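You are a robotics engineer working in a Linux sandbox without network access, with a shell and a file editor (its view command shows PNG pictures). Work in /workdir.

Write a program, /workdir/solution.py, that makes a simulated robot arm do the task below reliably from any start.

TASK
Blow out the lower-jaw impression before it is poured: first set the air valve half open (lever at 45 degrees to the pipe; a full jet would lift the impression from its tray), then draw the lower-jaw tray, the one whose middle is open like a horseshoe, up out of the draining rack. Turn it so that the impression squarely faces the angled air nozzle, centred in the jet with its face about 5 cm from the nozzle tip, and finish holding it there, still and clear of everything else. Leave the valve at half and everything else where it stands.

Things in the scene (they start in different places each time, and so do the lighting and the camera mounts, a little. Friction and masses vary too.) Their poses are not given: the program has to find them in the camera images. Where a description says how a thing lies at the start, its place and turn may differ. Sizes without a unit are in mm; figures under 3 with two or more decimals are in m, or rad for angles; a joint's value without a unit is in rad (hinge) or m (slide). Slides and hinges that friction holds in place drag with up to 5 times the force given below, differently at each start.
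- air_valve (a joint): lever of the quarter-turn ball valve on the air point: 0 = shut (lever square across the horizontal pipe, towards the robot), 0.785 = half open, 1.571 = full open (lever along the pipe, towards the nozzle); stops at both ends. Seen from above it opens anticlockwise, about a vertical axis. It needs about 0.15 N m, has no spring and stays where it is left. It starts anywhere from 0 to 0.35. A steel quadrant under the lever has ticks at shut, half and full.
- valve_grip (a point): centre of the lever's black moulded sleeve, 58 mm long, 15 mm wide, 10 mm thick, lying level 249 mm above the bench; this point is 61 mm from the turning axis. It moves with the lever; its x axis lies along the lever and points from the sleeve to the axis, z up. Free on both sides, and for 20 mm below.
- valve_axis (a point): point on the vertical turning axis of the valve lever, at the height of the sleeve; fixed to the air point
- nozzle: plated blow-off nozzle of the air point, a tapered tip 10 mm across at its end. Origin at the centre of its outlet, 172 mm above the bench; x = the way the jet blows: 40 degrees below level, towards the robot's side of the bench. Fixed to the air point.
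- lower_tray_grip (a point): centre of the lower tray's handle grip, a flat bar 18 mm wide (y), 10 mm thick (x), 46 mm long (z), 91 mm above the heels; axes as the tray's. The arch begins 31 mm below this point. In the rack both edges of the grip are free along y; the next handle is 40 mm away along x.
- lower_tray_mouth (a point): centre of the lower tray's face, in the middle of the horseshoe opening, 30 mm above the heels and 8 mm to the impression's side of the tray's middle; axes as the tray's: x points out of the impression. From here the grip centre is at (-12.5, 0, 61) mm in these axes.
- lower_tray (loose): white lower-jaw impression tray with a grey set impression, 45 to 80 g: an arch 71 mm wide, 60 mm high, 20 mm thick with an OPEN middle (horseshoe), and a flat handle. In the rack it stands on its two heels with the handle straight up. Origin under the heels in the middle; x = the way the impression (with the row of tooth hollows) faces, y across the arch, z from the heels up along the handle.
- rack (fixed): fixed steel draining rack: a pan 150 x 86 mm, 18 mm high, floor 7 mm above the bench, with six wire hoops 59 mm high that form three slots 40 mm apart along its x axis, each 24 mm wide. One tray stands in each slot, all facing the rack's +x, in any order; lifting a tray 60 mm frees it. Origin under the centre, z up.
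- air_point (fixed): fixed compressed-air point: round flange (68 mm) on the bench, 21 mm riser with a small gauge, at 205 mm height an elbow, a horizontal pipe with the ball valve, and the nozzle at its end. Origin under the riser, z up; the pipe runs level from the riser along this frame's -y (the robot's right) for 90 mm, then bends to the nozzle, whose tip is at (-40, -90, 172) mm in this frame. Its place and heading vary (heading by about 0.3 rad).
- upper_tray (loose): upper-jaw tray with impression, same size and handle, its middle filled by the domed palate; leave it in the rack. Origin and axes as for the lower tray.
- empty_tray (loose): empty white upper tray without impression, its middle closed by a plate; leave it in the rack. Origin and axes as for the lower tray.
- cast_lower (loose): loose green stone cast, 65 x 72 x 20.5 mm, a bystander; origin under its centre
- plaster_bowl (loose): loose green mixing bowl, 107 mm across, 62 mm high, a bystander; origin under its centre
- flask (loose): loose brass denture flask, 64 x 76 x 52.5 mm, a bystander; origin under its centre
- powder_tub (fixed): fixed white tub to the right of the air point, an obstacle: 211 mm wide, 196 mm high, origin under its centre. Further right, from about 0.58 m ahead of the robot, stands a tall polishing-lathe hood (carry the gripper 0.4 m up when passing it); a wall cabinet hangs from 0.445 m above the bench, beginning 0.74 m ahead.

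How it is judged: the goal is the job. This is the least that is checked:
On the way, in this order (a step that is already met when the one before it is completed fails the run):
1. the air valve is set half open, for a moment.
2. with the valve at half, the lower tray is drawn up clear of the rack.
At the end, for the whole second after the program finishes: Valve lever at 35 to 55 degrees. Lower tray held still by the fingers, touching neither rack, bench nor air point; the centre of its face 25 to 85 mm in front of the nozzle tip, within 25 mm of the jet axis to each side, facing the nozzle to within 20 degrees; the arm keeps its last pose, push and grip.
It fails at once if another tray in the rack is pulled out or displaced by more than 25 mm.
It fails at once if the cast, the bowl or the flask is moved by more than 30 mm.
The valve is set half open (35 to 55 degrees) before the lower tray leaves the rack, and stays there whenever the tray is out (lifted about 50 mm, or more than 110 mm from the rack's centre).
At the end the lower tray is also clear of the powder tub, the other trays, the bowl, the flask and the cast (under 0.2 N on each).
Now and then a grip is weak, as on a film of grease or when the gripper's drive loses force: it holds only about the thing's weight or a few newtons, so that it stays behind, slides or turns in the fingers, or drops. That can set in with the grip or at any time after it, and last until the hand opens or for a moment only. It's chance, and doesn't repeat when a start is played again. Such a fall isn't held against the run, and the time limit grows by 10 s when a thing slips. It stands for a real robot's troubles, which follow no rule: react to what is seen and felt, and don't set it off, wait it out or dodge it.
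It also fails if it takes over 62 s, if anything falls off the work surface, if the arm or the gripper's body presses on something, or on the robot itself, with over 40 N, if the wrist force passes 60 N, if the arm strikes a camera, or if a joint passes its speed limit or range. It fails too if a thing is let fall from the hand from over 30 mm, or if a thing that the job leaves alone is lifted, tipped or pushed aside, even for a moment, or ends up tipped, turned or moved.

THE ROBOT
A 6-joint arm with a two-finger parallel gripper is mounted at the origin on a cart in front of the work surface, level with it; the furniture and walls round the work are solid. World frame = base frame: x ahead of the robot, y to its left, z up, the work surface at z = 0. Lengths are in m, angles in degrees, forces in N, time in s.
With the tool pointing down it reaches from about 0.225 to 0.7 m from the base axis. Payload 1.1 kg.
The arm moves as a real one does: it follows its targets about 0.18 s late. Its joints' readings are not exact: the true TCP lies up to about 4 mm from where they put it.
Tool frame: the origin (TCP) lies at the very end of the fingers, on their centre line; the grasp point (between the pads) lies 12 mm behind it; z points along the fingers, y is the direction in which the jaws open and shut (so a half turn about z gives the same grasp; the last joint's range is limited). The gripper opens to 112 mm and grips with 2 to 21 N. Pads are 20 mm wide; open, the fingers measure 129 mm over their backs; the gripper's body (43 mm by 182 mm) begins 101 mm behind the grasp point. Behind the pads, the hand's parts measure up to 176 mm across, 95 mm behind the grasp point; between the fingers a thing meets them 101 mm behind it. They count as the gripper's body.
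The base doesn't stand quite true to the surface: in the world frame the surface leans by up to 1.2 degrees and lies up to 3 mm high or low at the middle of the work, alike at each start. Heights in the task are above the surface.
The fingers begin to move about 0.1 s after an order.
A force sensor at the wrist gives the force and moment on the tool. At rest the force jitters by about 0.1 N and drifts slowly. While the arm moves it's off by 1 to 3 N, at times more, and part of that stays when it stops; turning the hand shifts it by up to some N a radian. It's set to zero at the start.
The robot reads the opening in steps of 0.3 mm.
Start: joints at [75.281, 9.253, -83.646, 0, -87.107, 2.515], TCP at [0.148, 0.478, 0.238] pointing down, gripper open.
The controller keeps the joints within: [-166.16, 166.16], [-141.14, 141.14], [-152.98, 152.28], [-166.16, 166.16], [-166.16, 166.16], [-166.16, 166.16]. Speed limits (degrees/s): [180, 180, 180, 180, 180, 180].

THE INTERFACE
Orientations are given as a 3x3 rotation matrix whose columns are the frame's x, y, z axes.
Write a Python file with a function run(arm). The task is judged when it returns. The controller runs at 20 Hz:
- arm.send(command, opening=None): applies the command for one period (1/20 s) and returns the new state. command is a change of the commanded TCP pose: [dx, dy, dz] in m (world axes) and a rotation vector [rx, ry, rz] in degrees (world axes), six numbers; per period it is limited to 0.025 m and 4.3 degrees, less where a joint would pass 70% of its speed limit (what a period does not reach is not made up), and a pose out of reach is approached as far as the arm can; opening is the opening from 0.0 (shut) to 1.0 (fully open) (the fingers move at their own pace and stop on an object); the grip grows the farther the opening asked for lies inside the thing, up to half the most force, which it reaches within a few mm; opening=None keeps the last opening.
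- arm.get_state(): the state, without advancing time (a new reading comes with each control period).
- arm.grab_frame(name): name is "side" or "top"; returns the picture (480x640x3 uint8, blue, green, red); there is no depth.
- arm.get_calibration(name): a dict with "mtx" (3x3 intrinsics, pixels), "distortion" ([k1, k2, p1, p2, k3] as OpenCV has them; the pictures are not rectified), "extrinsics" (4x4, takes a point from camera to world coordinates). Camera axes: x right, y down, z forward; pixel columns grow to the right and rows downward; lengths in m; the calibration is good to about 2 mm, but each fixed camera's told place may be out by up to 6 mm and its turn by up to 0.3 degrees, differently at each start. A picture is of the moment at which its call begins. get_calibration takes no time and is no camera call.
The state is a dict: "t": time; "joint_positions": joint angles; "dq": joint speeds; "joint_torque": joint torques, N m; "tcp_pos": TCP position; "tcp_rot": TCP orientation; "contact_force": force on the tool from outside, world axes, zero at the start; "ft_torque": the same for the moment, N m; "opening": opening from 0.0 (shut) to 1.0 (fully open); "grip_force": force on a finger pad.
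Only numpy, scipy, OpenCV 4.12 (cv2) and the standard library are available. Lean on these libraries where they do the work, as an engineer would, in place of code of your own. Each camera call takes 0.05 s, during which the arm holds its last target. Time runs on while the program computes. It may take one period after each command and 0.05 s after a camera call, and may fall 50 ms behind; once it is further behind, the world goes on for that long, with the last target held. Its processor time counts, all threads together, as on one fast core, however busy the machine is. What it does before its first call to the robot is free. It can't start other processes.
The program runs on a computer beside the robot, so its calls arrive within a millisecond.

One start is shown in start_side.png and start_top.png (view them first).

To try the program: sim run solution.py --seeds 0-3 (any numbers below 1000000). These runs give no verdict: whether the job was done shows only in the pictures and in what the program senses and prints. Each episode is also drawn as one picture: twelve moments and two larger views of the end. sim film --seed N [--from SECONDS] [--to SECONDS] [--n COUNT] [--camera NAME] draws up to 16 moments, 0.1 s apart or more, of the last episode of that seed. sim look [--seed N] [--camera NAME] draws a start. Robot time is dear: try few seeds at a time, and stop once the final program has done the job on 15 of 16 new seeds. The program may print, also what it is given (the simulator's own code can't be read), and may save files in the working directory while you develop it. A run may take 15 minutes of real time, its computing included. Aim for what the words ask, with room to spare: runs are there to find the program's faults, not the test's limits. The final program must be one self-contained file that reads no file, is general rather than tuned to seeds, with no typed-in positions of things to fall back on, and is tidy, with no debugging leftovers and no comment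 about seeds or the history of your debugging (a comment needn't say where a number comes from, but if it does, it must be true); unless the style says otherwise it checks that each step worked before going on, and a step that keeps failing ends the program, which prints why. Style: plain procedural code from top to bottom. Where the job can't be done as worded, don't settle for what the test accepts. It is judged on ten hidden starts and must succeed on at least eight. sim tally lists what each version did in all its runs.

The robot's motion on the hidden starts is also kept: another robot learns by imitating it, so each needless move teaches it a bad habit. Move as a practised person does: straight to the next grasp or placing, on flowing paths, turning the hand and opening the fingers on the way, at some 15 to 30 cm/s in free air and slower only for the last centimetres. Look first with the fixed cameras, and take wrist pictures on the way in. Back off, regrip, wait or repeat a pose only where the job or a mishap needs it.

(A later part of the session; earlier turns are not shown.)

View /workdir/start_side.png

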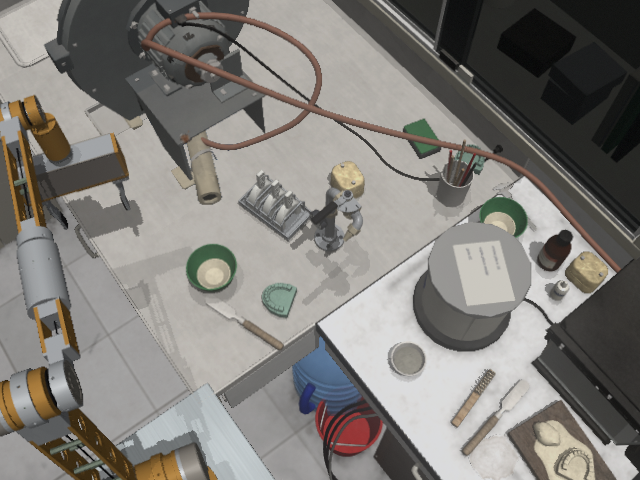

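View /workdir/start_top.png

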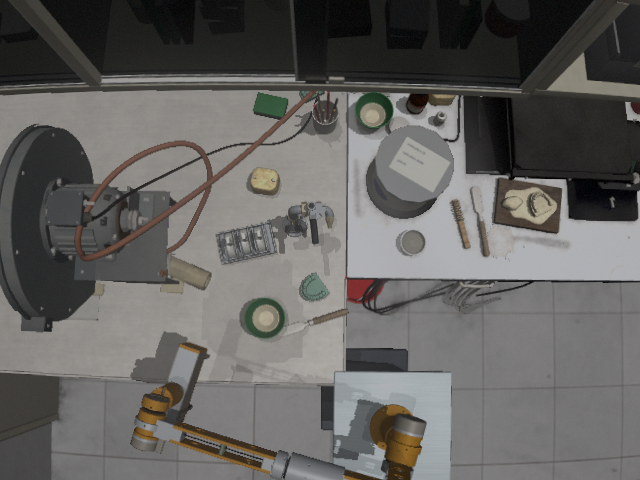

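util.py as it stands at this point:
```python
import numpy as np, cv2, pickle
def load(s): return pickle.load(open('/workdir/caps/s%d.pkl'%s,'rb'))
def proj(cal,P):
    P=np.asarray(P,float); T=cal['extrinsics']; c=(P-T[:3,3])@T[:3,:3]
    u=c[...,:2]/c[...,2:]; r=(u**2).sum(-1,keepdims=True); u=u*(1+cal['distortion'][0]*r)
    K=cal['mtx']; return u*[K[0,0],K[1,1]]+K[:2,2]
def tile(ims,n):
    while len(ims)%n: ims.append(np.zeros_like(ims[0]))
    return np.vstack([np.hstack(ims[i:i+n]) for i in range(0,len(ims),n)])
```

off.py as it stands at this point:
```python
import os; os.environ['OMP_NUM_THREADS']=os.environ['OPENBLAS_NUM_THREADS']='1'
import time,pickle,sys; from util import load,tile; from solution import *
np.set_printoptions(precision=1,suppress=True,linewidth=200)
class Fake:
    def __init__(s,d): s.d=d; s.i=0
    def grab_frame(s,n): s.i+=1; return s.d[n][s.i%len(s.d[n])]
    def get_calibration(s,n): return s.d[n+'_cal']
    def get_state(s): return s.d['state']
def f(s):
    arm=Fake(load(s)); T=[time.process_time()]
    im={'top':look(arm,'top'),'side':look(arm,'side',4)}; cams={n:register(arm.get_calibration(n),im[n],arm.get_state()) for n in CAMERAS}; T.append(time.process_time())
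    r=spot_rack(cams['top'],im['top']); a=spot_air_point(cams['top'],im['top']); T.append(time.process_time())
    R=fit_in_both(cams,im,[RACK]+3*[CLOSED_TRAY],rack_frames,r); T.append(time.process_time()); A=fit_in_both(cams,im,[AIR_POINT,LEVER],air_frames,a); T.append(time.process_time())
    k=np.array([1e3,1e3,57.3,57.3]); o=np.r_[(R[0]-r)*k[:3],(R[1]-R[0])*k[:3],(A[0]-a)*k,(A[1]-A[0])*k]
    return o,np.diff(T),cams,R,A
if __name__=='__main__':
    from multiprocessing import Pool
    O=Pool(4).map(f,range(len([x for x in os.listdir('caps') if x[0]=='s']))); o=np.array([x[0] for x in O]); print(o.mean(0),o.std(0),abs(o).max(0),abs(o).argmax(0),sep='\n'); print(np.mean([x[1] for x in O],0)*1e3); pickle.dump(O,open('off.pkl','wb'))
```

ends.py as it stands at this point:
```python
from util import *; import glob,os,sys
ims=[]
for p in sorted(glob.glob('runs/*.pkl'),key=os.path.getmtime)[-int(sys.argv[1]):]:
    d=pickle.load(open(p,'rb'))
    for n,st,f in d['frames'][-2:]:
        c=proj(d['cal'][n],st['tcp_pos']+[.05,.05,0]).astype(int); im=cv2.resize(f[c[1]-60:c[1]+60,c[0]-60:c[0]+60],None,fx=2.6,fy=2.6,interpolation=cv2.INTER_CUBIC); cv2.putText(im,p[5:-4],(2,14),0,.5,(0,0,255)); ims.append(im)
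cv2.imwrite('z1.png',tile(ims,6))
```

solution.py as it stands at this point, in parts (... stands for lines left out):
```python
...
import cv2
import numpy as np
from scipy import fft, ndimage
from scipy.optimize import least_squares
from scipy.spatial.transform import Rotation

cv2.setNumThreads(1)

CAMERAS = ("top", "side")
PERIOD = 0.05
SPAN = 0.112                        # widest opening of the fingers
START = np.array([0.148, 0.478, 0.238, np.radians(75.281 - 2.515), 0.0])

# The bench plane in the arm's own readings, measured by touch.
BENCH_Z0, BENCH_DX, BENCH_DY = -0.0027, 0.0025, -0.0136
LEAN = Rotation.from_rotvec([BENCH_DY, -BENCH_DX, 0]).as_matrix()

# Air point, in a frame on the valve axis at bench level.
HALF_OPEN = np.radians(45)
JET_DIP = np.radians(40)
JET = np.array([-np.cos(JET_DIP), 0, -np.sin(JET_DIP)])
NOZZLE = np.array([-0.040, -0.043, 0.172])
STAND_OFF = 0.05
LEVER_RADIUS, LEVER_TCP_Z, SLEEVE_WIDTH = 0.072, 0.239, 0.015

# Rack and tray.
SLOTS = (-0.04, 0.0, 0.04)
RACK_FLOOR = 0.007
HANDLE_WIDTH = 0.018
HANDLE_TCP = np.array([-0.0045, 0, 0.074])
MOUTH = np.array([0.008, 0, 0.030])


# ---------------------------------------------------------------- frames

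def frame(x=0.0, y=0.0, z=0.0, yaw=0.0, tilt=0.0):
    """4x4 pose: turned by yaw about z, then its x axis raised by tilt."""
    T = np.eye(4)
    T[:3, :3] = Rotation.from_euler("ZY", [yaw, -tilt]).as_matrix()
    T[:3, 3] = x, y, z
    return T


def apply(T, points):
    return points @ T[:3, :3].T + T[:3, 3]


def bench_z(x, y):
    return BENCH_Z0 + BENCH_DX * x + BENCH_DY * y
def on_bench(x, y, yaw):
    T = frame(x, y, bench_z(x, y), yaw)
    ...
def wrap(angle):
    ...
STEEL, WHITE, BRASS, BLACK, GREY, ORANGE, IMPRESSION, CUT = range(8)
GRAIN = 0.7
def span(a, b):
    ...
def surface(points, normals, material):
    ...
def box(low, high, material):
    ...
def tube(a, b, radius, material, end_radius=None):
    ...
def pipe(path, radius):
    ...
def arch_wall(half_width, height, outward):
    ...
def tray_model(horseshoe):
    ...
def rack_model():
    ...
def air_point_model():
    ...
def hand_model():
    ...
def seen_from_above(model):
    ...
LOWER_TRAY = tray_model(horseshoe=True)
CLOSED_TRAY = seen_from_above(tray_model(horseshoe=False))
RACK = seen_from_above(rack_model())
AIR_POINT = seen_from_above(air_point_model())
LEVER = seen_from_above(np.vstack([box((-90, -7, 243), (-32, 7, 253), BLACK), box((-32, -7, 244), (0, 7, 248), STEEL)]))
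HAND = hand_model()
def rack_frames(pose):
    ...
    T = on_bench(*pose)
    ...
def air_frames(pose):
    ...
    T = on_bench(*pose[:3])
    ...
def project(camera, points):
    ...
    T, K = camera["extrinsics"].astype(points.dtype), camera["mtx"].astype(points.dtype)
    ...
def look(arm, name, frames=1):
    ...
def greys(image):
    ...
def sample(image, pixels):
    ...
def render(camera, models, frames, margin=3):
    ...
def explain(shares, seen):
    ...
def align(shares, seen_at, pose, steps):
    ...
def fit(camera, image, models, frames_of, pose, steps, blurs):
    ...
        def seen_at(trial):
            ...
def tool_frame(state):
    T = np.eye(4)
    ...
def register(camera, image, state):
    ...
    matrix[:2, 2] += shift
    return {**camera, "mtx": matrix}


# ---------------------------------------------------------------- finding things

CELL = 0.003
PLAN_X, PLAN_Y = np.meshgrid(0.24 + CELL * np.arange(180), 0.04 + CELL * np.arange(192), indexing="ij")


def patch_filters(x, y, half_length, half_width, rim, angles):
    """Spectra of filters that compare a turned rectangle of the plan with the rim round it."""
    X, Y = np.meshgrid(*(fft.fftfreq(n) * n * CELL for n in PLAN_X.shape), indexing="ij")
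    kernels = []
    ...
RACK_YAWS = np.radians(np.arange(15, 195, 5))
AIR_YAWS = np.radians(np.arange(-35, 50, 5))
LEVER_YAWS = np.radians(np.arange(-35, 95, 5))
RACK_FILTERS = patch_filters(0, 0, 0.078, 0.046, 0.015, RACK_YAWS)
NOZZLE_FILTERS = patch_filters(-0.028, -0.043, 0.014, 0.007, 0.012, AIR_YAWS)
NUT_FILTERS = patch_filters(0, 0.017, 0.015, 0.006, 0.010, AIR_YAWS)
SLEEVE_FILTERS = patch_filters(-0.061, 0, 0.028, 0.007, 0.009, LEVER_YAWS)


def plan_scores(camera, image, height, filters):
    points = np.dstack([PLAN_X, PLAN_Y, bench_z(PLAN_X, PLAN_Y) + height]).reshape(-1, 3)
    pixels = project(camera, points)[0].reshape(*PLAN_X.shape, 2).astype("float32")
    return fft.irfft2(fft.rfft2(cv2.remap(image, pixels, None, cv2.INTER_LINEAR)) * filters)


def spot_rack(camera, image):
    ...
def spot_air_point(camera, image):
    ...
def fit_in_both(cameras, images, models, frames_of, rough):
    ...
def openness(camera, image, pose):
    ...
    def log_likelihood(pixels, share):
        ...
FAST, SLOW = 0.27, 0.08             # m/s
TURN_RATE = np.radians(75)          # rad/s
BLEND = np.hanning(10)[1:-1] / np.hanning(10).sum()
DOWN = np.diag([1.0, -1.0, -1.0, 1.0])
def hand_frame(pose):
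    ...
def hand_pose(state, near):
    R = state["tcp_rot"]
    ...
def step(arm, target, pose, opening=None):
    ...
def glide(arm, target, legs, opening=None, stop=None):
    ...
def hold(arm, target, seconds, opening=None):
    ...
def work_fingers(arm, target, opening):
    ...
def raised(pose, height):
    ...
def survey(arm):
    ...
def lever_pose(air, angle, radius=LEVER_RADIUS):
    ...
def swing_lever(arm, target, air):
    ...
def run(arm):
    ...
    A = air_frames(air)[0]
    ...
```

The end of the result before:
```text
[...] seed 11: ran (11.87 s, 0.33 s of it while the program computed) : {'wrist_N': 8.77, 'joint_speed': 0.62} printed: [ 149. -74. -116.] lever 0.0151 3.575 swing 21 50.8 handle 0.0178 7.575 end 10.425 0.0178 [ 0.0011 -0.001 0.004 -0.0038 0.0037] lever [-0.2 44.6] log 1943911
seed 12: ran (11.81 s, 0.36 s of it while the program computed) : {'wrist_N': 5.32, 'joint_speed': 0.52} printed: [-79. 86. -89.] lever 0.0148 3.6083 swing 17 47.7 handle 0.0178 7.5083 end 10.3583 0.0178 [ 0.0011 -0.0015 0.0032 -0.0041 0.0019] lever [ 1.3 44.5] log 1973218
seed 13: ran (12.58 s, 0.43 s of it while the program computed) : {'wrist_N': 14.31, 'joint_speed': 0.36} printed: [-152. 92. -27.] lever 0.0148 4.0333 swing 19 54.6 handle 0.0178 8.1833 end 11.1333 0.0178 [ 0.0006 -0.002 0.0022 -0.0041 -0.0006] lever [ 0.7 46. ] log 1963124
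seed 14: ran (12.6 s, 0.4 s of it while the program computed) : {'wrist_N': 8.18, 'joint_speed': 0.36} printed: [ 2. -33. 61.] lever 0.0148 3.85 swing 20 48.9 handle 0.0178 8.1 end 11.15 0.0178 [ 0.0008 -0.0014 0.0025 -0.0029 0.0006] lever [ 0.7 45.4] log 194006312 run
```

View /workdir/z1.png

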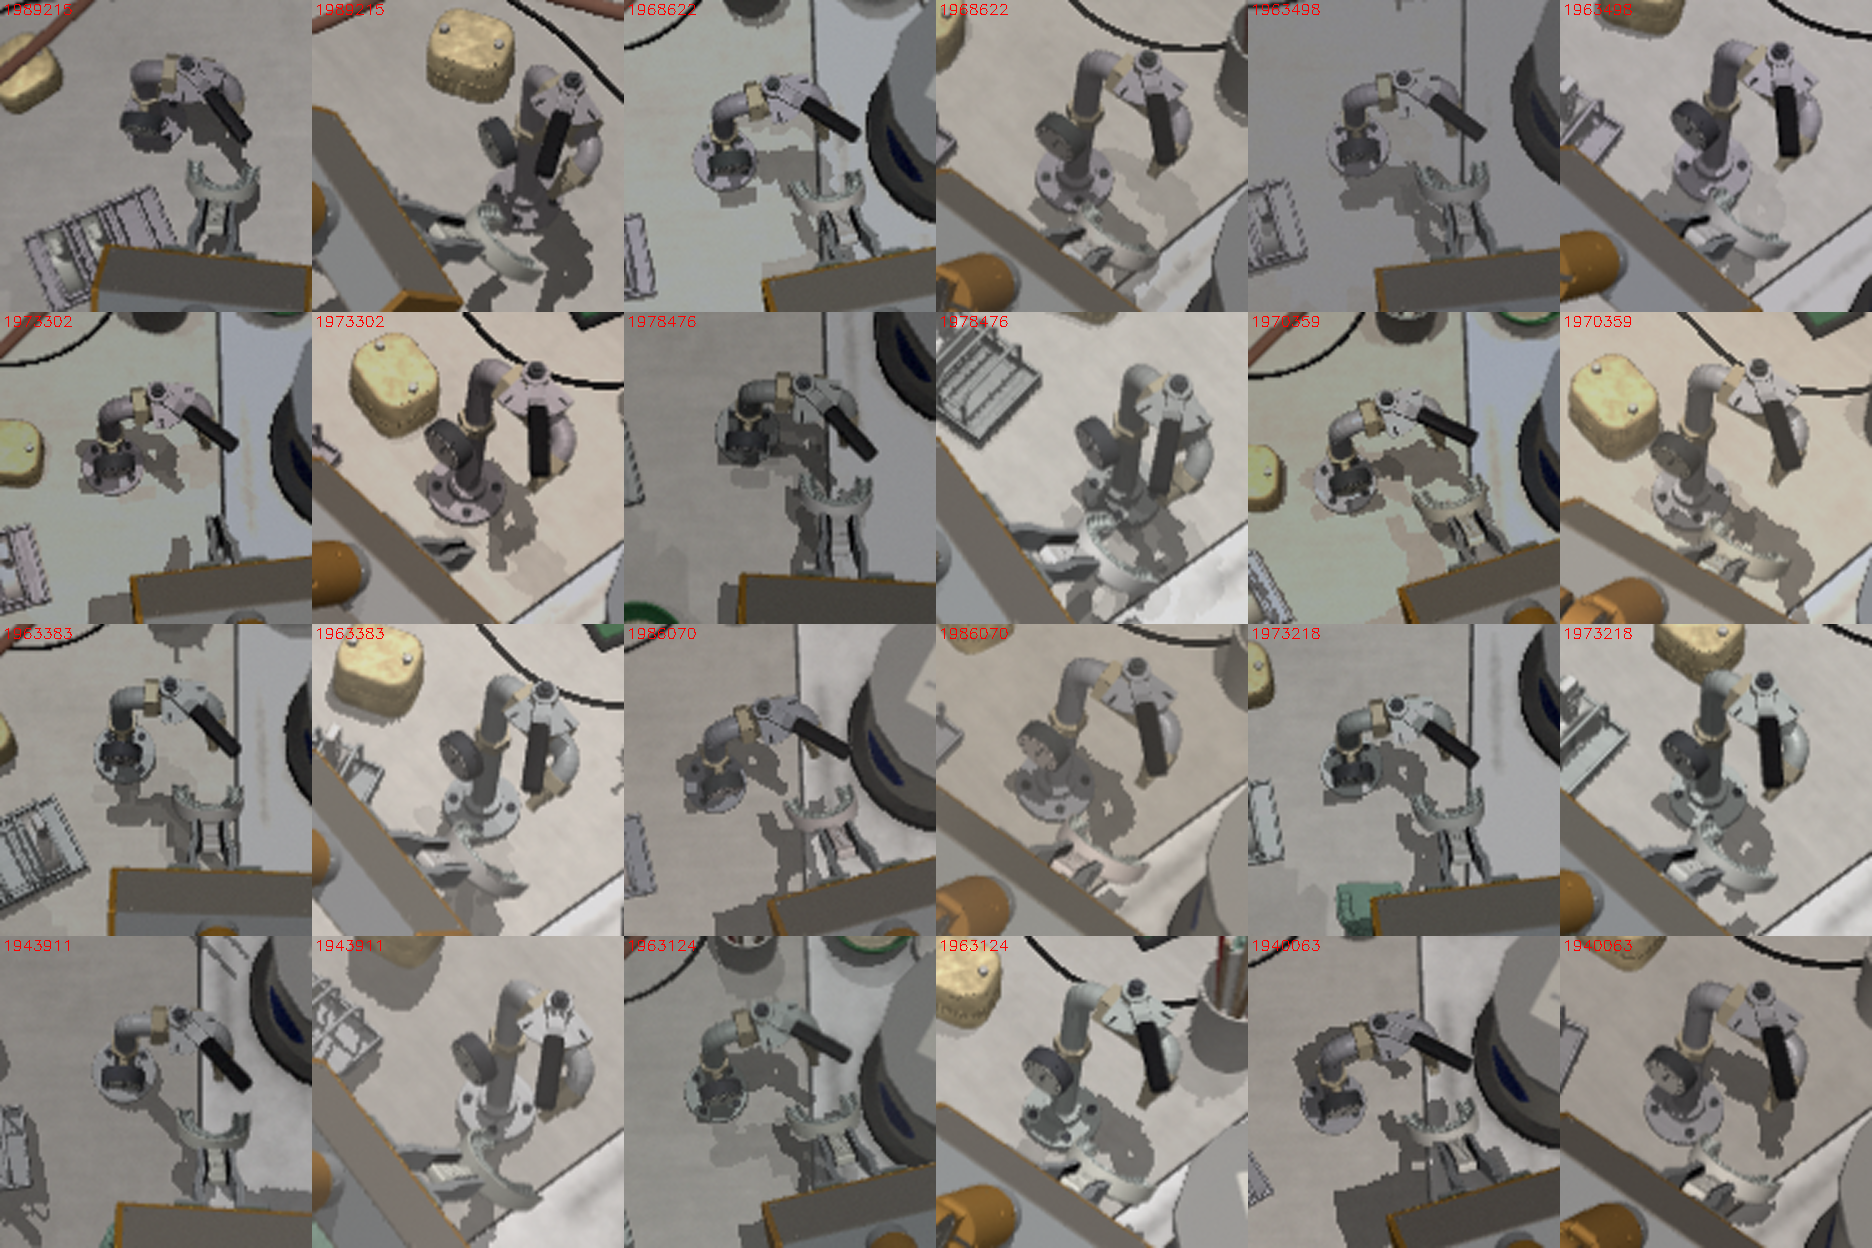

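```bash
cd /workdir; python3 -c "
from util import *; import glob
np.set_printoptions(precision=2,suppress=True,linewidth=200)
d=pickle.load(open('runs/1973302.pkl','rb'))
for c,o,st in d['log']:
  if 8<st['t']<10: print('%.2f'%st['t'],(st['tcp_pos']*1e3).round(),st['contact_force'].round(1),'%.1f %.1f'%(st['opening']*112,st['grip_force']))
for p in glob.glob('runs/*.pkl'):
  L=pickle.load(open(p,'rb'))['log']; g=np.array([st['grip_force'] for c,o,st in L]); op=np.array([st['opening']*112 for c,o,st in L]); f=np.array([np.linalg.norm(st['contact_force']) for c,o,st in L])
  print(p,g[-58:].min().round(1),g[-58:].max().round(1),'lever gap max',op[:100][g[:100]>1].max().round(1),'f',f[-80:].max().round(1))
"; sim film --seed 5 --from 8.2 --to 11.2 --n 12 --camera side; cat part2.py | sed -n '60,140p'
```

```text
8.01 [523. 441.  75.] [0.1 0.1 0. ] 32.0 0.0
8.06 [523. 440.  75.] [ 0.1 -0.1  0.2] 25.8 0.1
8.11 [523. 441.  75.] [-0.2  0.   0.2] 19.2 0.0
8.16 [523. 441.  75.] [-0.9 -0.7  1.5] 17.8 10.5
8.21 [523. 441.  74.] [-1.  -0.6  0.8] 17.8 10.5
8.26 [523. 441.  74.] [-1.1 -0.4  1.4] 17.8 10.5
8.31 [523. 441.  74.] [-1.  -0.4  0.9] 17.8 10.5
8.36 [522. 441.  74.] [-0.5 -0.5  0.3] 18.2 2.4
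8.41 [522. 441.  74.] [-0.4 -0.2 -0.2] 18.2 1.8
8.46 [522. 441.  74.] [ 0.1  0.  -0.2] 18.2 1.7
8.51 [522. 441.  75.] [-0.   0.1 -0.6] 18.2 1.7
8.56 [523. 440.  76.] [ 0.6  0.8 -1. ] 18.2 1.7
8.61 [523. 440.  80.] [ 0.2  0.1 -0.5] 18.2 1.7
8.66 [523. 440.  87.] [ 0.2  0.2 -0.6] 18.2 1.7
8.71 [523. 440.  94.] [ 1.1 -0.6 -0.5] 18.2 1.7
8.76 [523. 440. 102.] [ 1.1 -0.3  0.3] 18.2 1.7
8.81 [522. 440. 111.] [ 0.2  0.5 -0.2] 18.2 1.7
8.86 [522. 440. 119.] [ 0.1 -0.1 -0.3] 13.9 0.0
8.91 [522. 440. 129.] [ 0.3 -0.1 -0.4] 5.0 0.0
8.96 [522. 440. 139.] [-0.1  0.5  0.5] 1.7 0.0
9.01 [523. 440. 150.] [-0.4 -0.4  0.2] 0.7 0.0
9.06 [523. 440. 161.] [-0.3 -0.3  0.3] 0.3 0.0
9.11 [523. 439. 171.] [-0.2  0.9  1. ] 0.3 0.0
9.16 [521. 437. 180.] [-0.   0.1  0.8] 0.3 0.0
9.21 [520. 434. 188.] [-0.7  1.8  0.3] 0.3 0.0
9.26 [520. 426. 194.] [-0.3  0.2  0.7] 0.3 0.0
9.31 [520. 418. 197.] [0.1 0.4 0.8] 0.3 0.0
9.36 [520. 408. 199.] [0.6 1.1 1. ] 0.3 0.0
9.41 [519. 397. 200.] [-0.1  0.7 -0.7] 0.3 0.0
9.46 [517. 385. 200.] [-1.   0.4 -0.1] 0.3 0.0
9.51 [517. 374. 200.] [ 0.1 -0.2  0.3] 0.3 0.0
9.56 [517. 362. 200.] [ 0.5 -0.1  0.4] 0.3 0.0
9.61 [517. 350. 200.] [ 1.2 -1.7  1.6] 0.3 0.0
9.66 [517. 339. 199.] [ 0.1 -0.9  1.1] 0.3 0.0
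9.71 [516. 328. 199.] [1.2 0.2 0.7] 0.3 0.0
9.76 [516. 317. 198.] [ 0.9 -0.4  1.2] 0.3 0.0
9.81 [516. 307. 197.] [-0.1 -0.8  0.6] 0.3 0.0
9.86 [516. 296. 196.] [ 0.4 -0.1  0.7] 0.3 0.0
9.91 [516. 285. 196.] [-0.2  0.6  0.2] 0.3 0.0
9.96 [517. 274. 195.] [-0.9  0.4 -0.1] 0.3 0.0
runs/1978476.pkl 10.5 10.5 lever gap max 18.2 f 5.5
runs/1943911.pkl 10.5 10.5 lever gap max 18.2 f 2.5
runs/1989215.pkl 10.5 10.5 lever gap max 15.2 f 2.3
runs/1963124.pkl 10.5 10.5 lever gap max 23.4 f 1.9
runs/1973218.pkl 10.5 10.5 lever gap max 14.9 f 2.6
runs/1963498.pkl 4.4 10.5 lever gap max 15.2 f 3.6
runs/1973302.pkl 0.0 2.4 lever gap max 18.2 f 2.6
runs/1970359.pkl 10.5 10.5 lever gap max 18.2 f 2.2
runs/1940063.pkl 10.5 10.5 lever gap max 15.2 f 2.7
runs/1968622.pkl 10.5 10.5 lever gap max 23.4 f 2.1
runs/1986070.pkl 10.5 10.5 lever gap max 18.2 f 2.8
runs/1963383.pkl 10.5 10.5 lever gap max 18.2 f 2.6
picture: /workdir/pics/part_0_5.png


def raised(pose, height):
    return pose + [0, 0, height, 0, 0]


def survey(arm):
    state = arm.get_state()
    images = {"top": look(arm, "top"), "side": look(arm, "side", 4)}
    cameras = {name: register(arm.get_calibration(name), images[name], state) for name in CAMERAS}
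    rack = fit_in_both(cameras, images, [RACK] + 3 * [CLOSED_TRAY], rack_frames, spot_rack(cameras["top"], images["top"]))
    air = fit_in_both(cameras, images, [AIR_POINT, LEVER], air_frames, spot_air_point(cameras["top"], images["top"]))
    evidence = openness(cameras["side"], images["side"], rack[1])
    print(np.round(evidence))
    return cameras, images, np.mean(rack, 0), np.mean(air, 0), evidence.argmax()


def lever_pose(air, angle, radius=LEVER_RADIUS):
    return np.r_[apply(air_frames([*air[:3], angle])[1], np.array([-radius, 0, LEVER_TCP_Z])), air[2] + angle, 0]


def swing_lever(arm, target, air):
    """Carry the gripped lever round. The arm gives way to its drag, so go by where the hand really is."""
    axis = lever_pose(air, 0, radius=0)
    asked, state = [air[3]] * 4, arm.get_state()
    for i in range(60):
        x, y = axis[:2] - state["tcp_pos"][:2]
        left = HALF_OPEN - wrap(np.arctan2(y, x) - air[2])
        if abs(left) < np.radians(1.5):
            break
        limit = TURN_RATE * PERIOD * min(0.2 * (i + 1), 0.8)
        asked.append(asked[-1] + np.clip(0.35 * (left - (asked[-1] - asked[-4])), -limit, limit))
        pose = lever_pose(air, asked[-1])
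        pose[3] = air[2] + np.clip(asked[-1], *sorted([air[3], HALF_OPEN]))
        state = step(arm, target, pose)
    print('swing', i, np.degrees(asked[-1]).round(1))


def run(arm):
    cameras, images, rack, air, slot = survey(arm)
    target = START.copy()
    grip = lever_pose(air, air[3])
    glide(arm, target, [(raised(lever_pose(air, air[3], 0.11), 0.045), FAST), (raised(grip, 0.012), 0.15), (grip, SLOW)], 0.36)
    print('lever', work_fingers(arm, target, 0), arm.get_state()['t'])
    swing_lever(arm, target, air)
    hold(arm, target, 0.2, 0.36)
    tray = rack_frames(rack)[1 + slot]
    grip = np.r_[apply(tray, HANDLE_TCP), rack[2], 0]
    over = grip.copy(); over[2] = 0.24
    mid = (target + grip) / 2; mid[2] = target[2] + 0.04
    glide(arm, target, [(raised(lever_pose(air, HALF_OPEN), 0.035), 0.15), (mid, FAST), (raised(grip, 0.12), FAST), (raised(grip, 0.03), 0.2), (grip, SLOW)])
    print('handle', work_fingers(arm, target, 0), arm.get_state()['t'])
    A = air_frames(air)[0]
    goal = A @ frame(*(NOZZLE + STAND_OFF * JET), 0, JET_DIP) @ frame(*-MOUTH)
    end = np.r_[apply(goal, HANDLE_TCP), air[2], JET_DIP]
    top = raised(grip, 0.125)
    via = np.r_[apply(A, np.array([-0.17, 0.01, 0.2])), 0.35 * top[3] + 0.65 * end[3], 0.4 * end[4]]
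    curve = [((1 - u) ** 2 * top + 2 * u * (1 - u) * via + u * u * end, 0.22 if u < 0.65 else 0.15 if u < 0.85 else 0.1) for u in np.linspace(0, 1, 11)[1:]]
    glide(arm, target, [(raised(grip, 0.06), 0.15), (top, FAST)] + curve)
    st = hold(arm, target, 0.3)
    print('end', st['t'], st['opening'] * SPAN, (hand_pose(st, target) - target).round(4))
    c=cameras['top']; print('lever', np.degrees(fit(c, greys(look(arm,'top')), [AIR_POINT, LEVER], air_frames, [*air[:3], HALF_OPEN], [.001,.001,.015,.015], (1.2, 0))[2:] - [air[2], 0]).round(1))
    arm.extra = dict(cameras=cameras, images=images, rack=rack, air=air, slot=slot)
```

```bash
cd /workdir; python3 -c "
from util import *
d=pickle.load(open('runs/1963498.pkl','rb'))
print([(round(st['t'],2),round(st['grip_force'],1)) for c,o,st in d['log'] if st['t']>7.8][::2])
"
```

View /workdir/pics/part_0_5.png

```text
[(7.82, 0.0), (7.92, 10.5), (8.02, 10.5), (8.12, 10.5), (8.22, 8.1), (8.32, 4.4), (8.42, 10.5), (8.52, 10.5), (8.62, 10.5), (8.72, 10.5), (8.82, 10.5), (8.92, 10.5), (9.02, 10.5), (9.12, 10.5), (9.22, 10.5), (9.32, 10.5), (9.42, 10.5), (9.52, 10.5), (9.62, 10.5), (9.72, 10.5), (9.82, 10.5), (9.92, 10.5), (10.02, 10.5), (10.12, 10.5), (10.22, 10.5), (10.32, 10.5), (10.42, 10.5), (10.52, 10.5), (10.62, 10.5), (10.72, 10.5), (10.82, 10.5), (10.92, 10.5)]
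```

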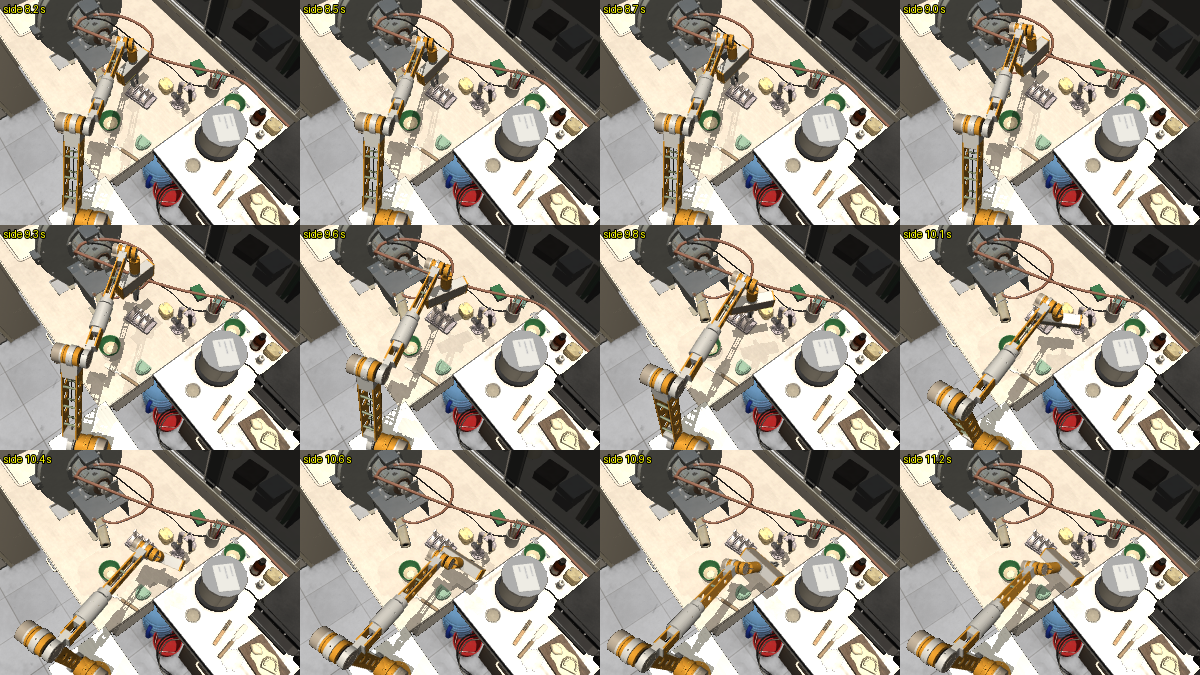

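```bash
cd /workdir; cat > part2.py <<'E'


def survey(arm):
    """Look at the untouched scene: cameras, pictures, rack pose, air point pose and the lower tray's slot."""
    for _ in range(3):
        state = arm.get_state()
        images = {"top": look(arm, "top"), "side": look(arm, "side", 4)}
        cameras = {name: register(arm.get_calibration(name), images[name], state) for name in CAMERAS}
        top = cameras["top"], images["top"]
        rack = fit_in_both(cameras, images, [RACK] + 3 * [CLOSED_TRAY], rack_frames, spot_rack(*top))
        air = fit_in_both(cameras, images, [AIR_POINT, LEVER], air_frames, spot_air_point(*top))
        evidence = openness(cameras["side"], images["side"], rack[1])
        if any(np.linalg.norm((a - b)[:2]) > 0.015 or np.abs(a - b)[2:].max() > 0.12 for a, b in (rack, air)):
            trouble = "the two cameras disagree about the rack or the air point"
        elif np.diff(np.sort(evidence))[-1] < 3:
            trouble = "cannot tell which tray has the open middle"
        else:
            return {"cameras": cameras, "images": images, "rack": np.mean(rack, 0), "air": np.mean(air, 0),
                    "slot": int(evidence.argmax())}
    raise RuntimeError(trouble)


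def lever_angle(arm, scene):
    """The valve's opening as the top camera sees it now."""
    camera, image, air = scene["cameras"]["top"], look(arm, "top"), scene["air"]
    angles = np.radians(np.arange(0, 91, 1.0))
    bar = np.stack(np.meshgrid(np.linspace(-0.086, -0.036, 11), [-0.012, -0.004, 0.004, 0.012], 0.25), -1)
    points = np.array([apply(air_frames([*air[:3], a])[1], bar) for a in angles])
    light = sample(image, project(camera, points.reshape(-1, 3))[0])[:, 0].reshape(len(angles), 4, -1).mean(2)
    return angles[np.argmax(light @ [1, -1, -1, 1])]


# ---------------------------------------------------------------- finding a tray that has moved

def edge_tensor(image):
    """Strength of the edges in all channels together, and their direction as a doubled angle."""
    gx, gy = (cv2.Sobel(image, -1, *axis, scale=1 / 8) for axis in ((1, 0), (0, 1)))
    strength = (gx * gx + gy * gy).sum(2) + 1e-9
    return strength, np.dstack([(gx * gx - gy * gy).sum(2), 2 * (gx * gy).sum(2)]) / strength[..., None]


def new_edges(image, before):
    """Directions of the edges that were not in the earlier picture; weak ones count less."""
    unit = np.array([0.025, 0.006, 0.005], "float32")
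    now = greys(image) / unit
    strength, direction = edge_tensor(now)
    strength = np.minimum(strength, edge_tensor(now - greys(before) / unit)[0])
    return cv2.GaussianBlur(direction * (strength / (strength + 1))[..., None], (3, 3), 0.6)


def outline_scores(camera, edges, trials):
    """How well the lower tray's outline lies on the edges (-1 to 1) for each of some similar frames."""
    drawn = render(camera, [LOWER_TRAY], [trials[len(trials) // 2]])
    u, v = (drawn["pixels"] - drawn["pixels"].min(0)).T
    layers = np.zeros((v.max() + 1, u.max() + 1, 2), "float32")
    layers[v, u] = np.column_stack([1 - drawn["shares"][:, 0], 0.8 * drawn["shares"][:, 1 + 2 * IMPRESSION]])
    strength, direction = (values[v, u] for values in edge_tensor(layers))
    on = strength > 0.07
    world = drawn["point"][on] @ trials[:, :3, :3].transpose(0, 2, 1) + trials[:, None, :3, 3]
    pixels = project(camera, world.reshape(-1, 3).astype("float32"))[0].reshape(len(trials), -1, 2)
    seen = cv2.remap(edges, pixels + drawn["offset"][on].astype("float32"), None, cv2.INTER_LINEAR)
    return np.einsum("tpc,pc->t", seen, direction[on]) / on.sum()


def best_outline(scene, edges, groups):
    """The best of groups of trial frames, and its score over both cameras."""
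    scores = [np.mean([outline_scores(scene["cameras"][name], edges[name], trials) for name in CAMERAS], 0)
              for trials in groups]
    k = np.argmax([s.max() for s in scores])
    return groups[k][scores[k].argmax()], scores[k].max()


def shifted(frames, x, y, z):
    """Each frame moved by every combination of the given world offsets."""
    offsets = np.stack(np.meshgrid(x, y, z), -1).reshape(-1, 3)
    trials = np.repeat(np.array(frames)[:, None], len(offsets), 1)
    trials[..., :3, 3] += offsets
    return trials.reshape(-1, 4, 4)


def tray_in_hand(arm, scene, expected):
    """The tray's frame in the hand's frame. Between flat pads it can only slide and pitch."""
    hand = tool_frame(arm.get_state()) @ DOWN
    edges = {name: new_edges(look(arm, name), scene["images"][name]) for name in CAMERAS}
    pinch = apply(np.linalg.inv(expected), np.array([0, 0, 0.008]))

    def trials(turn):
        """The tray pitched about the pads by about turn, slid along its handle and across it."""
        slid = shifted([expected], 0, 0, 0) @ shifted([np.eye(4)], np.linspace(-0.008, 0.008, 9), 0,
                                                      np.linspace(-0.034, 0.006, 21))
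        pivot = expected @ frame(*pinch)
        return np.concatenate([hand @ pivot @ frame(tilt=turn + np.radians(d)) @ np.linalg.inv(pivot) @ slid
                               for d in (-4, -2, 0, 2, 4)])

    tray, score = best_outline(scene, edges, [trials(0)])
    if score < SURE:
        hanging = -angles_of(hand @ expected)[1]
        turns = np.linspace(0, hanging + np.sign(hanging) * np.radians(10), 8)[1:]
        turned, turned_score = best_outline(scene, edges, [trials(turn) for turn in turns])
        if turned_score > score:
            tray, score = turned, turned_score
    if score < SEEN:
        raise RuntimeError("the fingers hold something, but the cameras cannot make out the tray in them")
    print("DEV in hand", round(score, 2), (1000 * (np.linalg.inv(expected) @ np.linalg.inv(hand) @ tray)[:3, 3]).round(), np.degrees(angles_of(np.linalg.inv(expected) @ np.linalg.inv(hand) @ tray)).round())
    return np.linalg.inv(hand) @ tray


def resting(x, y, yaw, tilt):
    """Frame of a tray with its arch centred on x, y: standing (tilt 0) or lying face up or down."""
    if tilt == 0:
        return on_bench(x, y, yaw)
    return on_bench(x, y, yaw) @ frame(0, 0, 0.01, 0, tilt) @ frame(0, 0, -MOUTH[2])


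def fallen_tray(arm, scene):
    """Frame of the tray where it lies on the bench, or None. The arm must be where it was
    for the first pictures, so that the shadows are the same."""
    images = {name: look(arm, name, 2) for name in CAMERAS}
    changes = []
    for name in CAMERAS:
        change = greys(images[name]) - greys(scene["images"][name])
        change = np.maximum(np.abs(change[..., 0]) / 0.05, np.linalg.norm(change[..., 1:], axis=2) / 0.02)
        changes.append(plan_view(scene["cameras"][name], np.clip(change - 1, 0, 1), 0.015))
    change = np.minimum(*changes)
    change[near_rack(scene, np.dstack([PLAN_X, PLAN_Y, 0 * PLAN_X]), 0.005)] = 0
    change = cv2.GaussianBlur(change, (0, 0), 0.025 / CELL)
    if change.max() < 0.1:
        return None
    x, y = PLAN_X.flat[change.argmax()], PLAN_Y.flat[change.argmax()]
    edges = {name: new_edges(images[name], scene["images"][name]) for name in CAMERAS}
    wide, close = np.linspace(-0.033, 0.033, 23), np.linspace(-0.004, 0.004, 9)
    tray, _ = best_outline(scene, edges, [shifted([resting(x, y, yaw + d, tilt) for d in (-0.09, 0, 0.09)], wide, wide, 0)
                                          for yaw in np.radians(np.arange(0, 360, 15)) for tilt in (UP, -UP)])
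    (yaw, _), arch = angles_of(tray), apply(tray, MOUTH * [0, 0, 1])
    yaw += np.pi * (tray[2, 0] < 0)
    found = [best_outline(scene, edges, [shifted([resting(*arch[:2], yaw + turn + d, tilt)
                                                  for d in np.linspace(-0.08, 0.08, 7)], close, close, 0)])
             for turn, tilt in ((0, UP), (np.pi, -UP))]
    print("DEV fallen", round(change.max(), 2), arch.round(3), round(np.degrees(yaw)), [round(s, 2) for _, s in found])
    tray, score = max(found, key=lambda f: f[1])
    return tray if score > SEEN else None


def near_rack(scene, points, margin):
    local = np.abs(apply(np.linalg.inv(on_bench(*scene["rack"])), points))
    return (local[..., 0] < 0.075 + margin) & (local[..., 1] < 0.043 + margin)


def free_spot(scene, yaw, tilt):
    """A resting frame for the tray on bare bench, between the robot and the air point."""
    tint = np.abs(greys(scene["images"]["top"])[..., 1:]) / np.array([0.06, 0.03], "float32")
    clutter = cv2.GaussianBlur(np.clip(tint - 0.4, 0, 1), (0, 0), 3)
    places = np.stack(np.meshgrid(np.arange(-0.22, -0.115, 0.01), np.arange(-0.06, 0.14, 0.01), 0), -1).reshape(-1, 3)
    best = np.inf, None
    for place in places:
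        tray = resting(*apply(air_frames(scene["air"])[0], place)[:2], yaw, tilt)
        footprint = apply(tray, LOWER_TRAY[::97, :3].astype(float))
        footprint[:, 2] = 0.01
        cost = (sample(clutter, project(scene["cameras"]["top"], footprint)[0]).sum(1).max()
                + near_rack(scene, footprint, 0.02).any() + np.linalg.norm(place - [-0.14, 0, 0]))
        best = min(best, (cost, tray), key=lambda b: b[0])
    return best[1]


# ---------------------------------------------------------------- moving
# A hand pose is (x, y, z, yaw, tilt): tilt 0 points down, more raises the fingertips towards yaw.
# "target" is the commanded hand pose, kept up to date in place.

def step(arm, target, pose, opening=None):
    turn = Rotation.from_matrix(frame(*pose)[:3, :3] @ frame(*target)[:3, :3].T).as_rotvec(degrees=True)
    state = arm.send(np.r_[pose[:3] - target[:3], turn], opening)
    target[:] = pose
    return state


def hold(arm, target, seconds, opening=None):
    for _ in range(round(seconds / PERIOD)):
        state = step(arm, target, target.copy(), opening)
    return state


def glide(arm, target, legs, opening=None, stop=None):
    """Flow through legs of (pose, speed), rounding the corners. False if stop(state) cut it short."""
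    poses = np.array([target] + [pose for pose, _ in legs])
    change = np.diff(poses, axis=0)
    durations = np.maximum(np.linalg.norm(change[:, :3], axis=1) / [speed for _, speed in legs],
                           np.linalg.norm(change[:, 3:], axis=1) / TURN_RATE)
    times = np.r_[0, np.cumsum(durations + 1e-6)]
    ticks = np.arange(2 - len(BLEND), times[-1] / PERIOD + len(BLEND)) * PERIOD
    for pose in np.column_stack([np.convolve(np.interp(ticks, times, v), BLEND, "valid") for v in poses.T]):
        state = step(arm, target, pose, opening)
        if np.linalg.norm(state["contact_force"]) > MOST_FORCE:
            step(arm, target, np.r_[(target[:3] + state["tcp_pos"]) / 2, target[3:]])
            step(arm, target, np.r_[state["tcp_pos"], target[3:]])
            raise RuntimeError("the hand ran into something")
        if stop and stop(state):
            return False
    return True


def touch_down(arm, target, pose):
    """Sink the last centimetre to pose, but no further than to a light touch."""
    rest = hold(arm, target, 0.2)["contact_force"][2]
    glide(arm, target, [(pose, 0.015)], stop=lambda state: state["contact_force"][2] > rest + 1.5)


def close_on(arm, target, width):
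    """Close the fingers. True if they stop on something of about this width."""
    gap = SPAN * hold(arm, target, 0.2, 0.0)["opening"]
    for _ in range(20):
        last, gap = gap, SPAN * hold(arm, target, PERIOD)["opening"]
        if abs(gap - last) < 0.001:
            break
    return abs(gap - width) < 0.004


def empty(state):
    return SPAN * state["opening"] < HANDLE_WIDTH / 2


def weak(state):
    return state["grip_force"] < 3.5


def raised(pose, height):
    return pose + [0, 0, height, 0, 0]


def backed(pose, distance):
    """The pose drawn back along the fingers."""
    return np.r_[apply(frame(*pose), np.array([0, 0, distance])), pose[3:]]


def pose_of(T):
    """Hand pose of a frame, with the yaw that the last joint can reach."""
    yaw, tilt = angles_of(T)
    ahead = np.arctan2(T[1, 3], T[0, 3])
    return np.r_[T[:3, 3], ahead + wrap(yaw - ahead), tilt]


def clearance(scene, pose):
    """Least distance from the hand to the air point, the rack and its trays."""
    frames = air_frames(scene["air"]) + rack_frames(scene["rack"])
    models = [AIR_POINT, LEVER, RACK] + 3 * [CLOSED_TRAY]
    points = np.vstack([apply(np.linalg.inv(frame(*pose)) @ T, m[::41, :3]) for m, T in zip(models, frames)])
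    return min(np.linalg.norm(np.maximum(np.abs(points - [0, 0, z]) - half, 0), axis=1).min() for z, half in HAND_BOXES)


# ---------------------------------------------------------------- the valve

def lever_pose(air, angle, radius=LEVER_RADIUS):
    return np.r_[apply(air_frames([*air[:3], angle])[1], np.array([-radius, 0, LEVER_TCP_Z])), air[2] + angle, 0]


def swing_lever(arm, target, air):
    """Carry the gripped lever round. The arm gives way to its drag, so go by where the hand really is."""
    axis = lever_pose(air, 0, radius=0)
    asked, state = [air[3]] * 4, arm.get_state()
    for i in range(60):
        x, y = axis[:2] - state["tcp_pos"][:2]
        left = HALF_OPEN - wrap(np.arctan2(y, x) - air[2])
        if abs(left) < np.radians(1.5) or np.linalg.norm(state["contact_force"]) > MOST_FORCE:
            return
        under_way = asked[-1] - asked[-4]
        limit = TURN_RATE * PERIOD * min(0.2 * (i + 1), 0.8)
        asked.append(asked[-1] + np.clip(0.35 * (left - under_way), -limit, limit))
        pose = lever_pose(air, asked[-1])
        pose[3] = air[2] + np.clip(asked[-1], *sorted([air[3], HALF_OPEN]))
        state = step(arm, target, pose)


def set_valve(arm, target, scene, handle):
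    """Set the valve half open and go on to the hand pose at the tray's handle, from where
    the lever is in plain view."""
    air, way_out = scene["air"], []
    for _ in range(3):
        grip = lever_pose(air, air[3])
        glide(arm, target, way_out + [(raised(lever_pose(air, air[3], 0.11), 0.045), FAST),
                                      (raised(grip, 0.012), STEADY), (grip, SLOW)], AJAR)
        if close_on(arm, target, SLEEVE_WIDTH):
            swing_lever(arm, target, air)
            grip = lever_pose(air, HALF_OPEN)
        hold(arm, target, 0.2, AJAR)
        above = raised(grip, 0.04)
        midway = (above + handle) / 2
        midway[2] = above[2]
        glide(arm, target, [(above, STEADY), (midway, FAST), (raised(handle, 0.12), FAST),
                            (raised(handle, 0.025), 0.2), (handle, SLOW)])
        air[3] = lever_angle(arm, scene)
        print(f"valve at {np.degrees(air[3]):.0f} degrees")
        if abs(air[3] - HALF_OPEN) < np.radians(6):
            return
        way_out = [(raised(handle, 0.12), FAST), (midway, FAST)]
    raise RuntimeError("the valve would not stay half open")


# ---------------------------------------------------------------- the tray
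# "held" is the tray's frame in the hand's frame.

def upright_grip(tray):
    return np.r_[apply(tray, HANDLE_TCP), pose_of(tray)[3], 0]


def carry(arm, target, scene, held, way_out, in_rack):
    """Take the gripped tray by way_out and round the gauge into the jet. False if the grip fails on the way."""
    start, end = way_out[-1][0], pose_of(jet_frame(scene) @ np.linalg.inv(held))
    via = np.r_[apply(air_frames(scene["air"])[0], np.array([-0.17, 0.01, 0.2])),
                0.3 * start[3] + 0.7 * end[3], 0.6 * start[4] + 0.4 * end[4]]
    curve = [((1 - u) ** 2 * start + 2 * u * (1 - u) * via + u * u * end, np.interp(u, [0.55, 1], [0.24, 0.09]))
             for u in np.linspace(0.1, 1, 10)]
    guided_below = target[2] + 0.045 if in_rack else -np.inf
    return glide(arm, target, way_out + curve,
                 stop=lambda state: empty(state) or (weak(state) and target[2] < guided_below))


def jet_frame(scene):
    """Where the tray belongs: its face square to the jet and centred in it."""
    return air_frames(scene["air"])[0] @ frame(*(NOZZLE + STAND_OFF * JET), 0, JET_DIP) @ frame(*-MOUTH)


def can_present(held):
    return np.radians(-12) < JET_DIP - angles_of(held)[1] < np.radians(52)


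def settle_in_jet(arm, target, scene, held):
    """Check how the tray sits and make up for a small slip. Gives whether it is in place, and held."""
    for _ in range(3):
        if empty(hold(arm, target, 0.2)):
            break
        held = tray_in_hand(arm, scene, held)
        state = hold(arm, target, PERIOD)
        if empty(state) or weak(state) or not can_present(held):
            break
        hand, goal = tool_frame(state) @ DOWN, jet_frame(scene)
        miss = np.linalg.norm(apply(hand @ held, MOUTH) - apply(goal, MOUTH))
        skew = np.degrees(np.arccos(min((hand @ held)[:3, 0] @ goal[:3, 0], 1)))
        print(f"tray {1000 * miss:.0f} mm and {skew:.0f} degrees from its place in the jet")
        if miss < 0.011 and skew < 8:
            return True, held
        glide(arm, target, [(target + pose_of(goal @ np.linalg.inv(held)) - pose_of(hand), SLOW)], stop=empty)
    return False, held


def set_down(arm, target, scene, held, way_out):
    """Put the tray on the bench and open the fingers: on its heels if the hand can manage that,
    else flat with its handle free. Gives its frame there, or None if it fell on the way."""
    pitch = angles_of(held)[1]
    tilt = 0 if abs(pitch) < np.radians(58) else np.sign(pitch) * UP
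    yaw = scene["air"][2] + (np.radians(100) if tilt < 0 or (tilt == 0 and pitch > 0.3) else 0)
    tray = free_spot(scene, yaw, tilt)
    pose = pose_of(tray @ np.linalg.inv(held))
    above = pose.copy()
    above[2] = 0.17
    if not glide(arm, target, way_out + [(above, STEADY), (raised(pose, 0.009), STEADY)], stop=empty):
        return None
    touch_down(arm, target, raised(pose, -0.005))
    if empty(arm.get_state()):
        return None
    hold(arm, target, 0.35, AJAR)
    return tray


def lying_grip(scene, tray):
    """Hand pose on the handle of a lying tray, leaning away from the arch as far as there is room,
    and the way in: a pose further back and one at travelling height."""
    yaw, tilt = pose_of(tray)[3:]
    handle = apply(tray, HANDLE_TCP + [0, 0, 0.008])
    for lean in np.sign(tilt) * np.radians([45, 40, 33, 15, 0, -15, -30]):
        grip = np.r_[handle[:2], bench_z(*handle[:2]) + 0.01 * abs(np.sin(lean)), yaw, lean]
        wrist = backed(grip, 0.3)
        if not 0.22 < np.hypot(*wrist[:2]) < 0.69 or abs(yaw - np.arctan2(wrist[1], wrist[0])) > np.radians(160):
            continue
        back = backed(grip, 0.05)
        for retreat in (0, 0.05, 0.1):
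            high = np.r_[back[:2] * (1 - retreat / np.hypot(*back[:2])), 0.19, yaw, lean]
            if min(clearance(scene, pose) for pose in [grip, *np.linspace(back, high, 5)]) > 0.008:
                return grip, back, high
    raise RuntimeError("the tray lies where the hand cannot get at its handle")


def search(arm, target, scene):
    """The fingers have lost the tray outside the rack: draw back and look for it."""
    glide(arm, target, [(np.r_[0.8 * target[:2], 0.23, target[3:]], FAST), (START, FAST)], 1.0)
    hold(arm, target, 0.25)
    return fallen_tray(arm, scene)


def bring_tray(arm, target, scene, slot):
    """With the open hand at the handle: grip the tray, draw it and hold it in the jet.
    After a slip, take it up again from wherever it has got to."""
    tray = slot
    for _ in range(6):
        lying = abs(tray[2, 0]) > 0.5
        if lying:
            grip, back, high = lying_grip(scene, tray)
            way_out = [(raised(grip, 0.02), SLOW), (back, STEADY), (high, STEADY)]
            way_in = [(high, FAST), (back, STEADY)] if target[2] > 0.15 else []
            glide(arm, target, way_in + [(raised(grip, 0.009), SLOW)], AJAR)
            touch_down(arm, target, raised(grip, -0.003))
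            step(arm, target, raised(target, 0.002))
        else:
            grip = upright_grip(tray)
            way_out = [(raised(grip, 0.06), STEADY), (raised(grip, 0.125), FAST)]
            if not np.allclose(target, grip):
                way_in = [(raised(grip, 0.12), FAST)] if np.linalg.norm((target - grip)[:2]) > 0.04 else []
                glide(arm, target, way_in + [(raised(grip, 0.01), STEADY), (grip, SLOW)], AJAR)

        if close_on(arm, target, HANDLE_WIDTH):
            held = np.linalg.inv(tool_frame(arm.get_state()) @ DOWN) @ tray
            held = frame(held[0, 3], 0, held[2, 3], 0, angles_of(held)[1])
            if not can_present(held):
                tray = set_down(arm, target, scene, held, way_out)
            elif carry(arm, target, scene, held, way_out, tray is slot):
                done, held = settle_in_jet(arm, target, scene, held)
                if done:
                    return
                print("the tray has slipped in the fingers")
                tray = None if empty(arm.get_state()) else set_down(arm, target, scene, held, [(backed(target, 0.03), STEADY)])
            elif tray is slot and target[2] < grip[2] + 0.1:
                print("the tray stayed in the rack")
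                if not empty(arm.get_state()):
                    glide(arm, target, [(grip, SLOW)], stop=lambda state: empty(state) or state["contact_force"][2] > 4)
                hold(arm, target, 0.3, AJAR)
            else:
                tray = None
        else:
            print("the fingers missed the handle")
            hold(arm, target, 0.3, AJAR)
            glide(arm, target, way_out)
            tray = None

        if tray is None:
            print("looking for the tray")
            tray = search(arm, target, scene)
            if tray is None:
                if not back_in_slot(arm, scene):
                    raise RuntimeError("the tray has dropped and is neither in its slot nor flat on the bench")
                tray = slot
    raise RuntimeError("the tray kept slipping")


def back_in_slot(arm, scene):
    """Whether the side camera shows the tray's handle over its slot, as at first."""
    tray = rack_frames(scene["rack"])[1 + scene["slot"]]
    drawn = render(scene["cameras"]["side"], [LOWER_TRAY], [tray])
    pixels = drawn["pixels"][drawn["point"][:, 2] > 0.045]
    before, now = (sample(cv2.GaussianBlur(image, (0, 0), 1.2), pixels)[:, 0]
                   for image in (scene["images"]["side"], look(arm, "side")))
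    print("DEV slot", np.corrcoef(before, now)[0, 1].round(2))
    return np.corrcoef(before, now)[0, 1] > 0.6


def run(arm):
    try:
        scene = survey(arm)
        arm.extra = scene  # DEV
        target = START.copy()
        slot = rack_frames(scene["rack"])[1 + scene["slot"]]
        set_valve(arm, target, scene, upright_grip(slot))
        bring_tray(arm, target, scene, slot)
        print("holding the lower tray in the jet")
    except RuntimeError as trouble:
        print("stopped:", trouble)
E
python3 - <<'E'
s=open('part1.py').read()
s=s.replace('''START = np.array([0.148, 0.478, 0.238, np.radians(75.281 - 2.515), 0.0])
''','''AJAR = 0.36                         # opening for going onto the lever and the handle
START = np.array([0.148, 0.478, 0.238, np.radians(75.281 - 2.515), 0.0])
DOWN = np.diag([1.0, -1.0, -1.0, 1.0])      # between the tool frame and the hand's frame, whose z is up the fingers
HAND_BOXES = [(0.055, (0.01, 0.03, 0.055)), (0.15, (0.022, 0.091, 0.043)), (0.27, (0.05, 0.05, 0.08))]
FAST, STEADY, SLOW = 0.27, 0.15, 0.08       # m/s
TURN_RATE = np.radians(75)          # rad/s
BLEND = np.hanning(10)[1:-1] / np.hanning(10).sum()
MOST_FORCE = 28
''')
s=s.replace('''MOUTH = np.array([0.008, 0, 0.030])
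''','''MOUTH = np.array([0.008, 0, 0.030])
UP = np.pi / 2                      # tilt of a tray lying face up
SEEN, SURE = 0.2, 0.45              # outline scores: good enough to use, and to look no further
''')
s=s.replace('''def apply(T, points):''','''def angles_of(T):
    """Yaw and tilt of a frame whose y axis is about level."""
    return np.arctan2(-T[0, 1], T[1, 1]), np.arctan2(T[2, 0], T[2, 2])


def apply(T, points):''')
s=s.replace('''def plan_scores(camera, image, height, filters):
    points''','''def plan_view(camera, image, height):
    points''').replace('''    return fft.irfft2(fft.rfft2(cv2.remap(image, pixels, None, cv2.INTER_LINEAR)) * filters)
''','''    return cv2.remap(image, pixels, None, cv2.INTER_LINEAR)


def plan_scores(camera, image, height, filters):
    return fft.irfft2(fft.rfft2(plan_view(camera, image, height)) * filters)
''')
s=s.replace("0.04 + CELL * np.arange(192)","-0.02 + CELL * np.arange(216)")
open('part1.py','w').write(s)
E
cat part1.py part2.py > solution.py; python3 off.py
cat > inh.py <<'E'
from off import *; import glob, solution
for p in sorted(glob.glob('runs/*.pkl')):
    d=pickle.load(open(p,'rb')); fr=d['frames'][-2:]; arm=Fake({'top':[fr[0][2]],'side':[fr[1][2]],'state':fr[0][1]}); t=time.process_time()
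    print(p,np.degrees(lever_angle(arm,d['extra'])),end=' ')
    try: tray_in_hand(arm,d['extra'],frame(*-HANDLE_TCP))
    except RuntimeError as e: print(e)
    print('    ',round(time.process_time()-t,2))
E
python3 inh.py
```

```text
[ 0.9  0.4  0.1 -1.4 -1.2 -0.   1.9  2.1  1.3  1.2 -0.9 -0.3 -0.2 -0.6]
[1.8 1.6 1.5 1.7 2.2 0.3 1.2 1.4 2.5 2.2 2.  2.2 0.6 0.8]
[6.3 3.8 3.3 4.8 5.9 1.1 4.7 5.  6.6 7.9 5.5 5.  1.3 2.4]
[44 44 11 43 46 32  7 31 31 22 43 46 43 40]
[ 97.   50.2 188.6 179.8]
runs/1940063.pkl 46.0 DEV in hand 0.38 [-1. -0.  6.] [ 0. -2.]
     0.44
runs/1943911.pkl 44.0 DEV in hand 0.48 [-6.  0.  2.] [-0. -4.]
     0.39
runs/1963124.pkl 45.0 DEV in hand 0.39 [-8.  0. -6.] [-0. -4.]
     0.35
runs/1963383.pkl 43.0 DEV in hand 0.4 [-5.  0.  6.] [ 0. -4.]
     0.43
runs/1963498.pkl 45.0 DEV in hand 0.4 [-5. -0. -6.] [ 0. -2.]
     0.46
runs/1968622.pkl 44.0 DEV in hand 0.39 [-8. -0.  0.] [ 0. -4.]
     0.49
runs/1970359.pkl 44.0 DEV in hand 0.38 [-8.  0. -2.] [-0. -4.]
     0.44
runs/1973218.pkl 43.0 DEV in hand 0.45 [-3.  0.  4.] [-0. -2.]
     0.41
runs/1973302.pkl 42.0 the fingers hold something, but the cameras cannot make out the tray in them
     0.46
runs/1978476.pkl 43.0 DEV in hand 0.35 [-8. -0. -2.] [-0. -4.]
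     0.35
runs/1986070.pkl 43.0 DEV in hand 0.38 [-8. -0. -2.] [ 0. -4.]
     0.44
runs/1989215.pkl 44.0 DEV in hand 0.42 [-5.  0. -0.] [ 0. -2.]
     0.4
```

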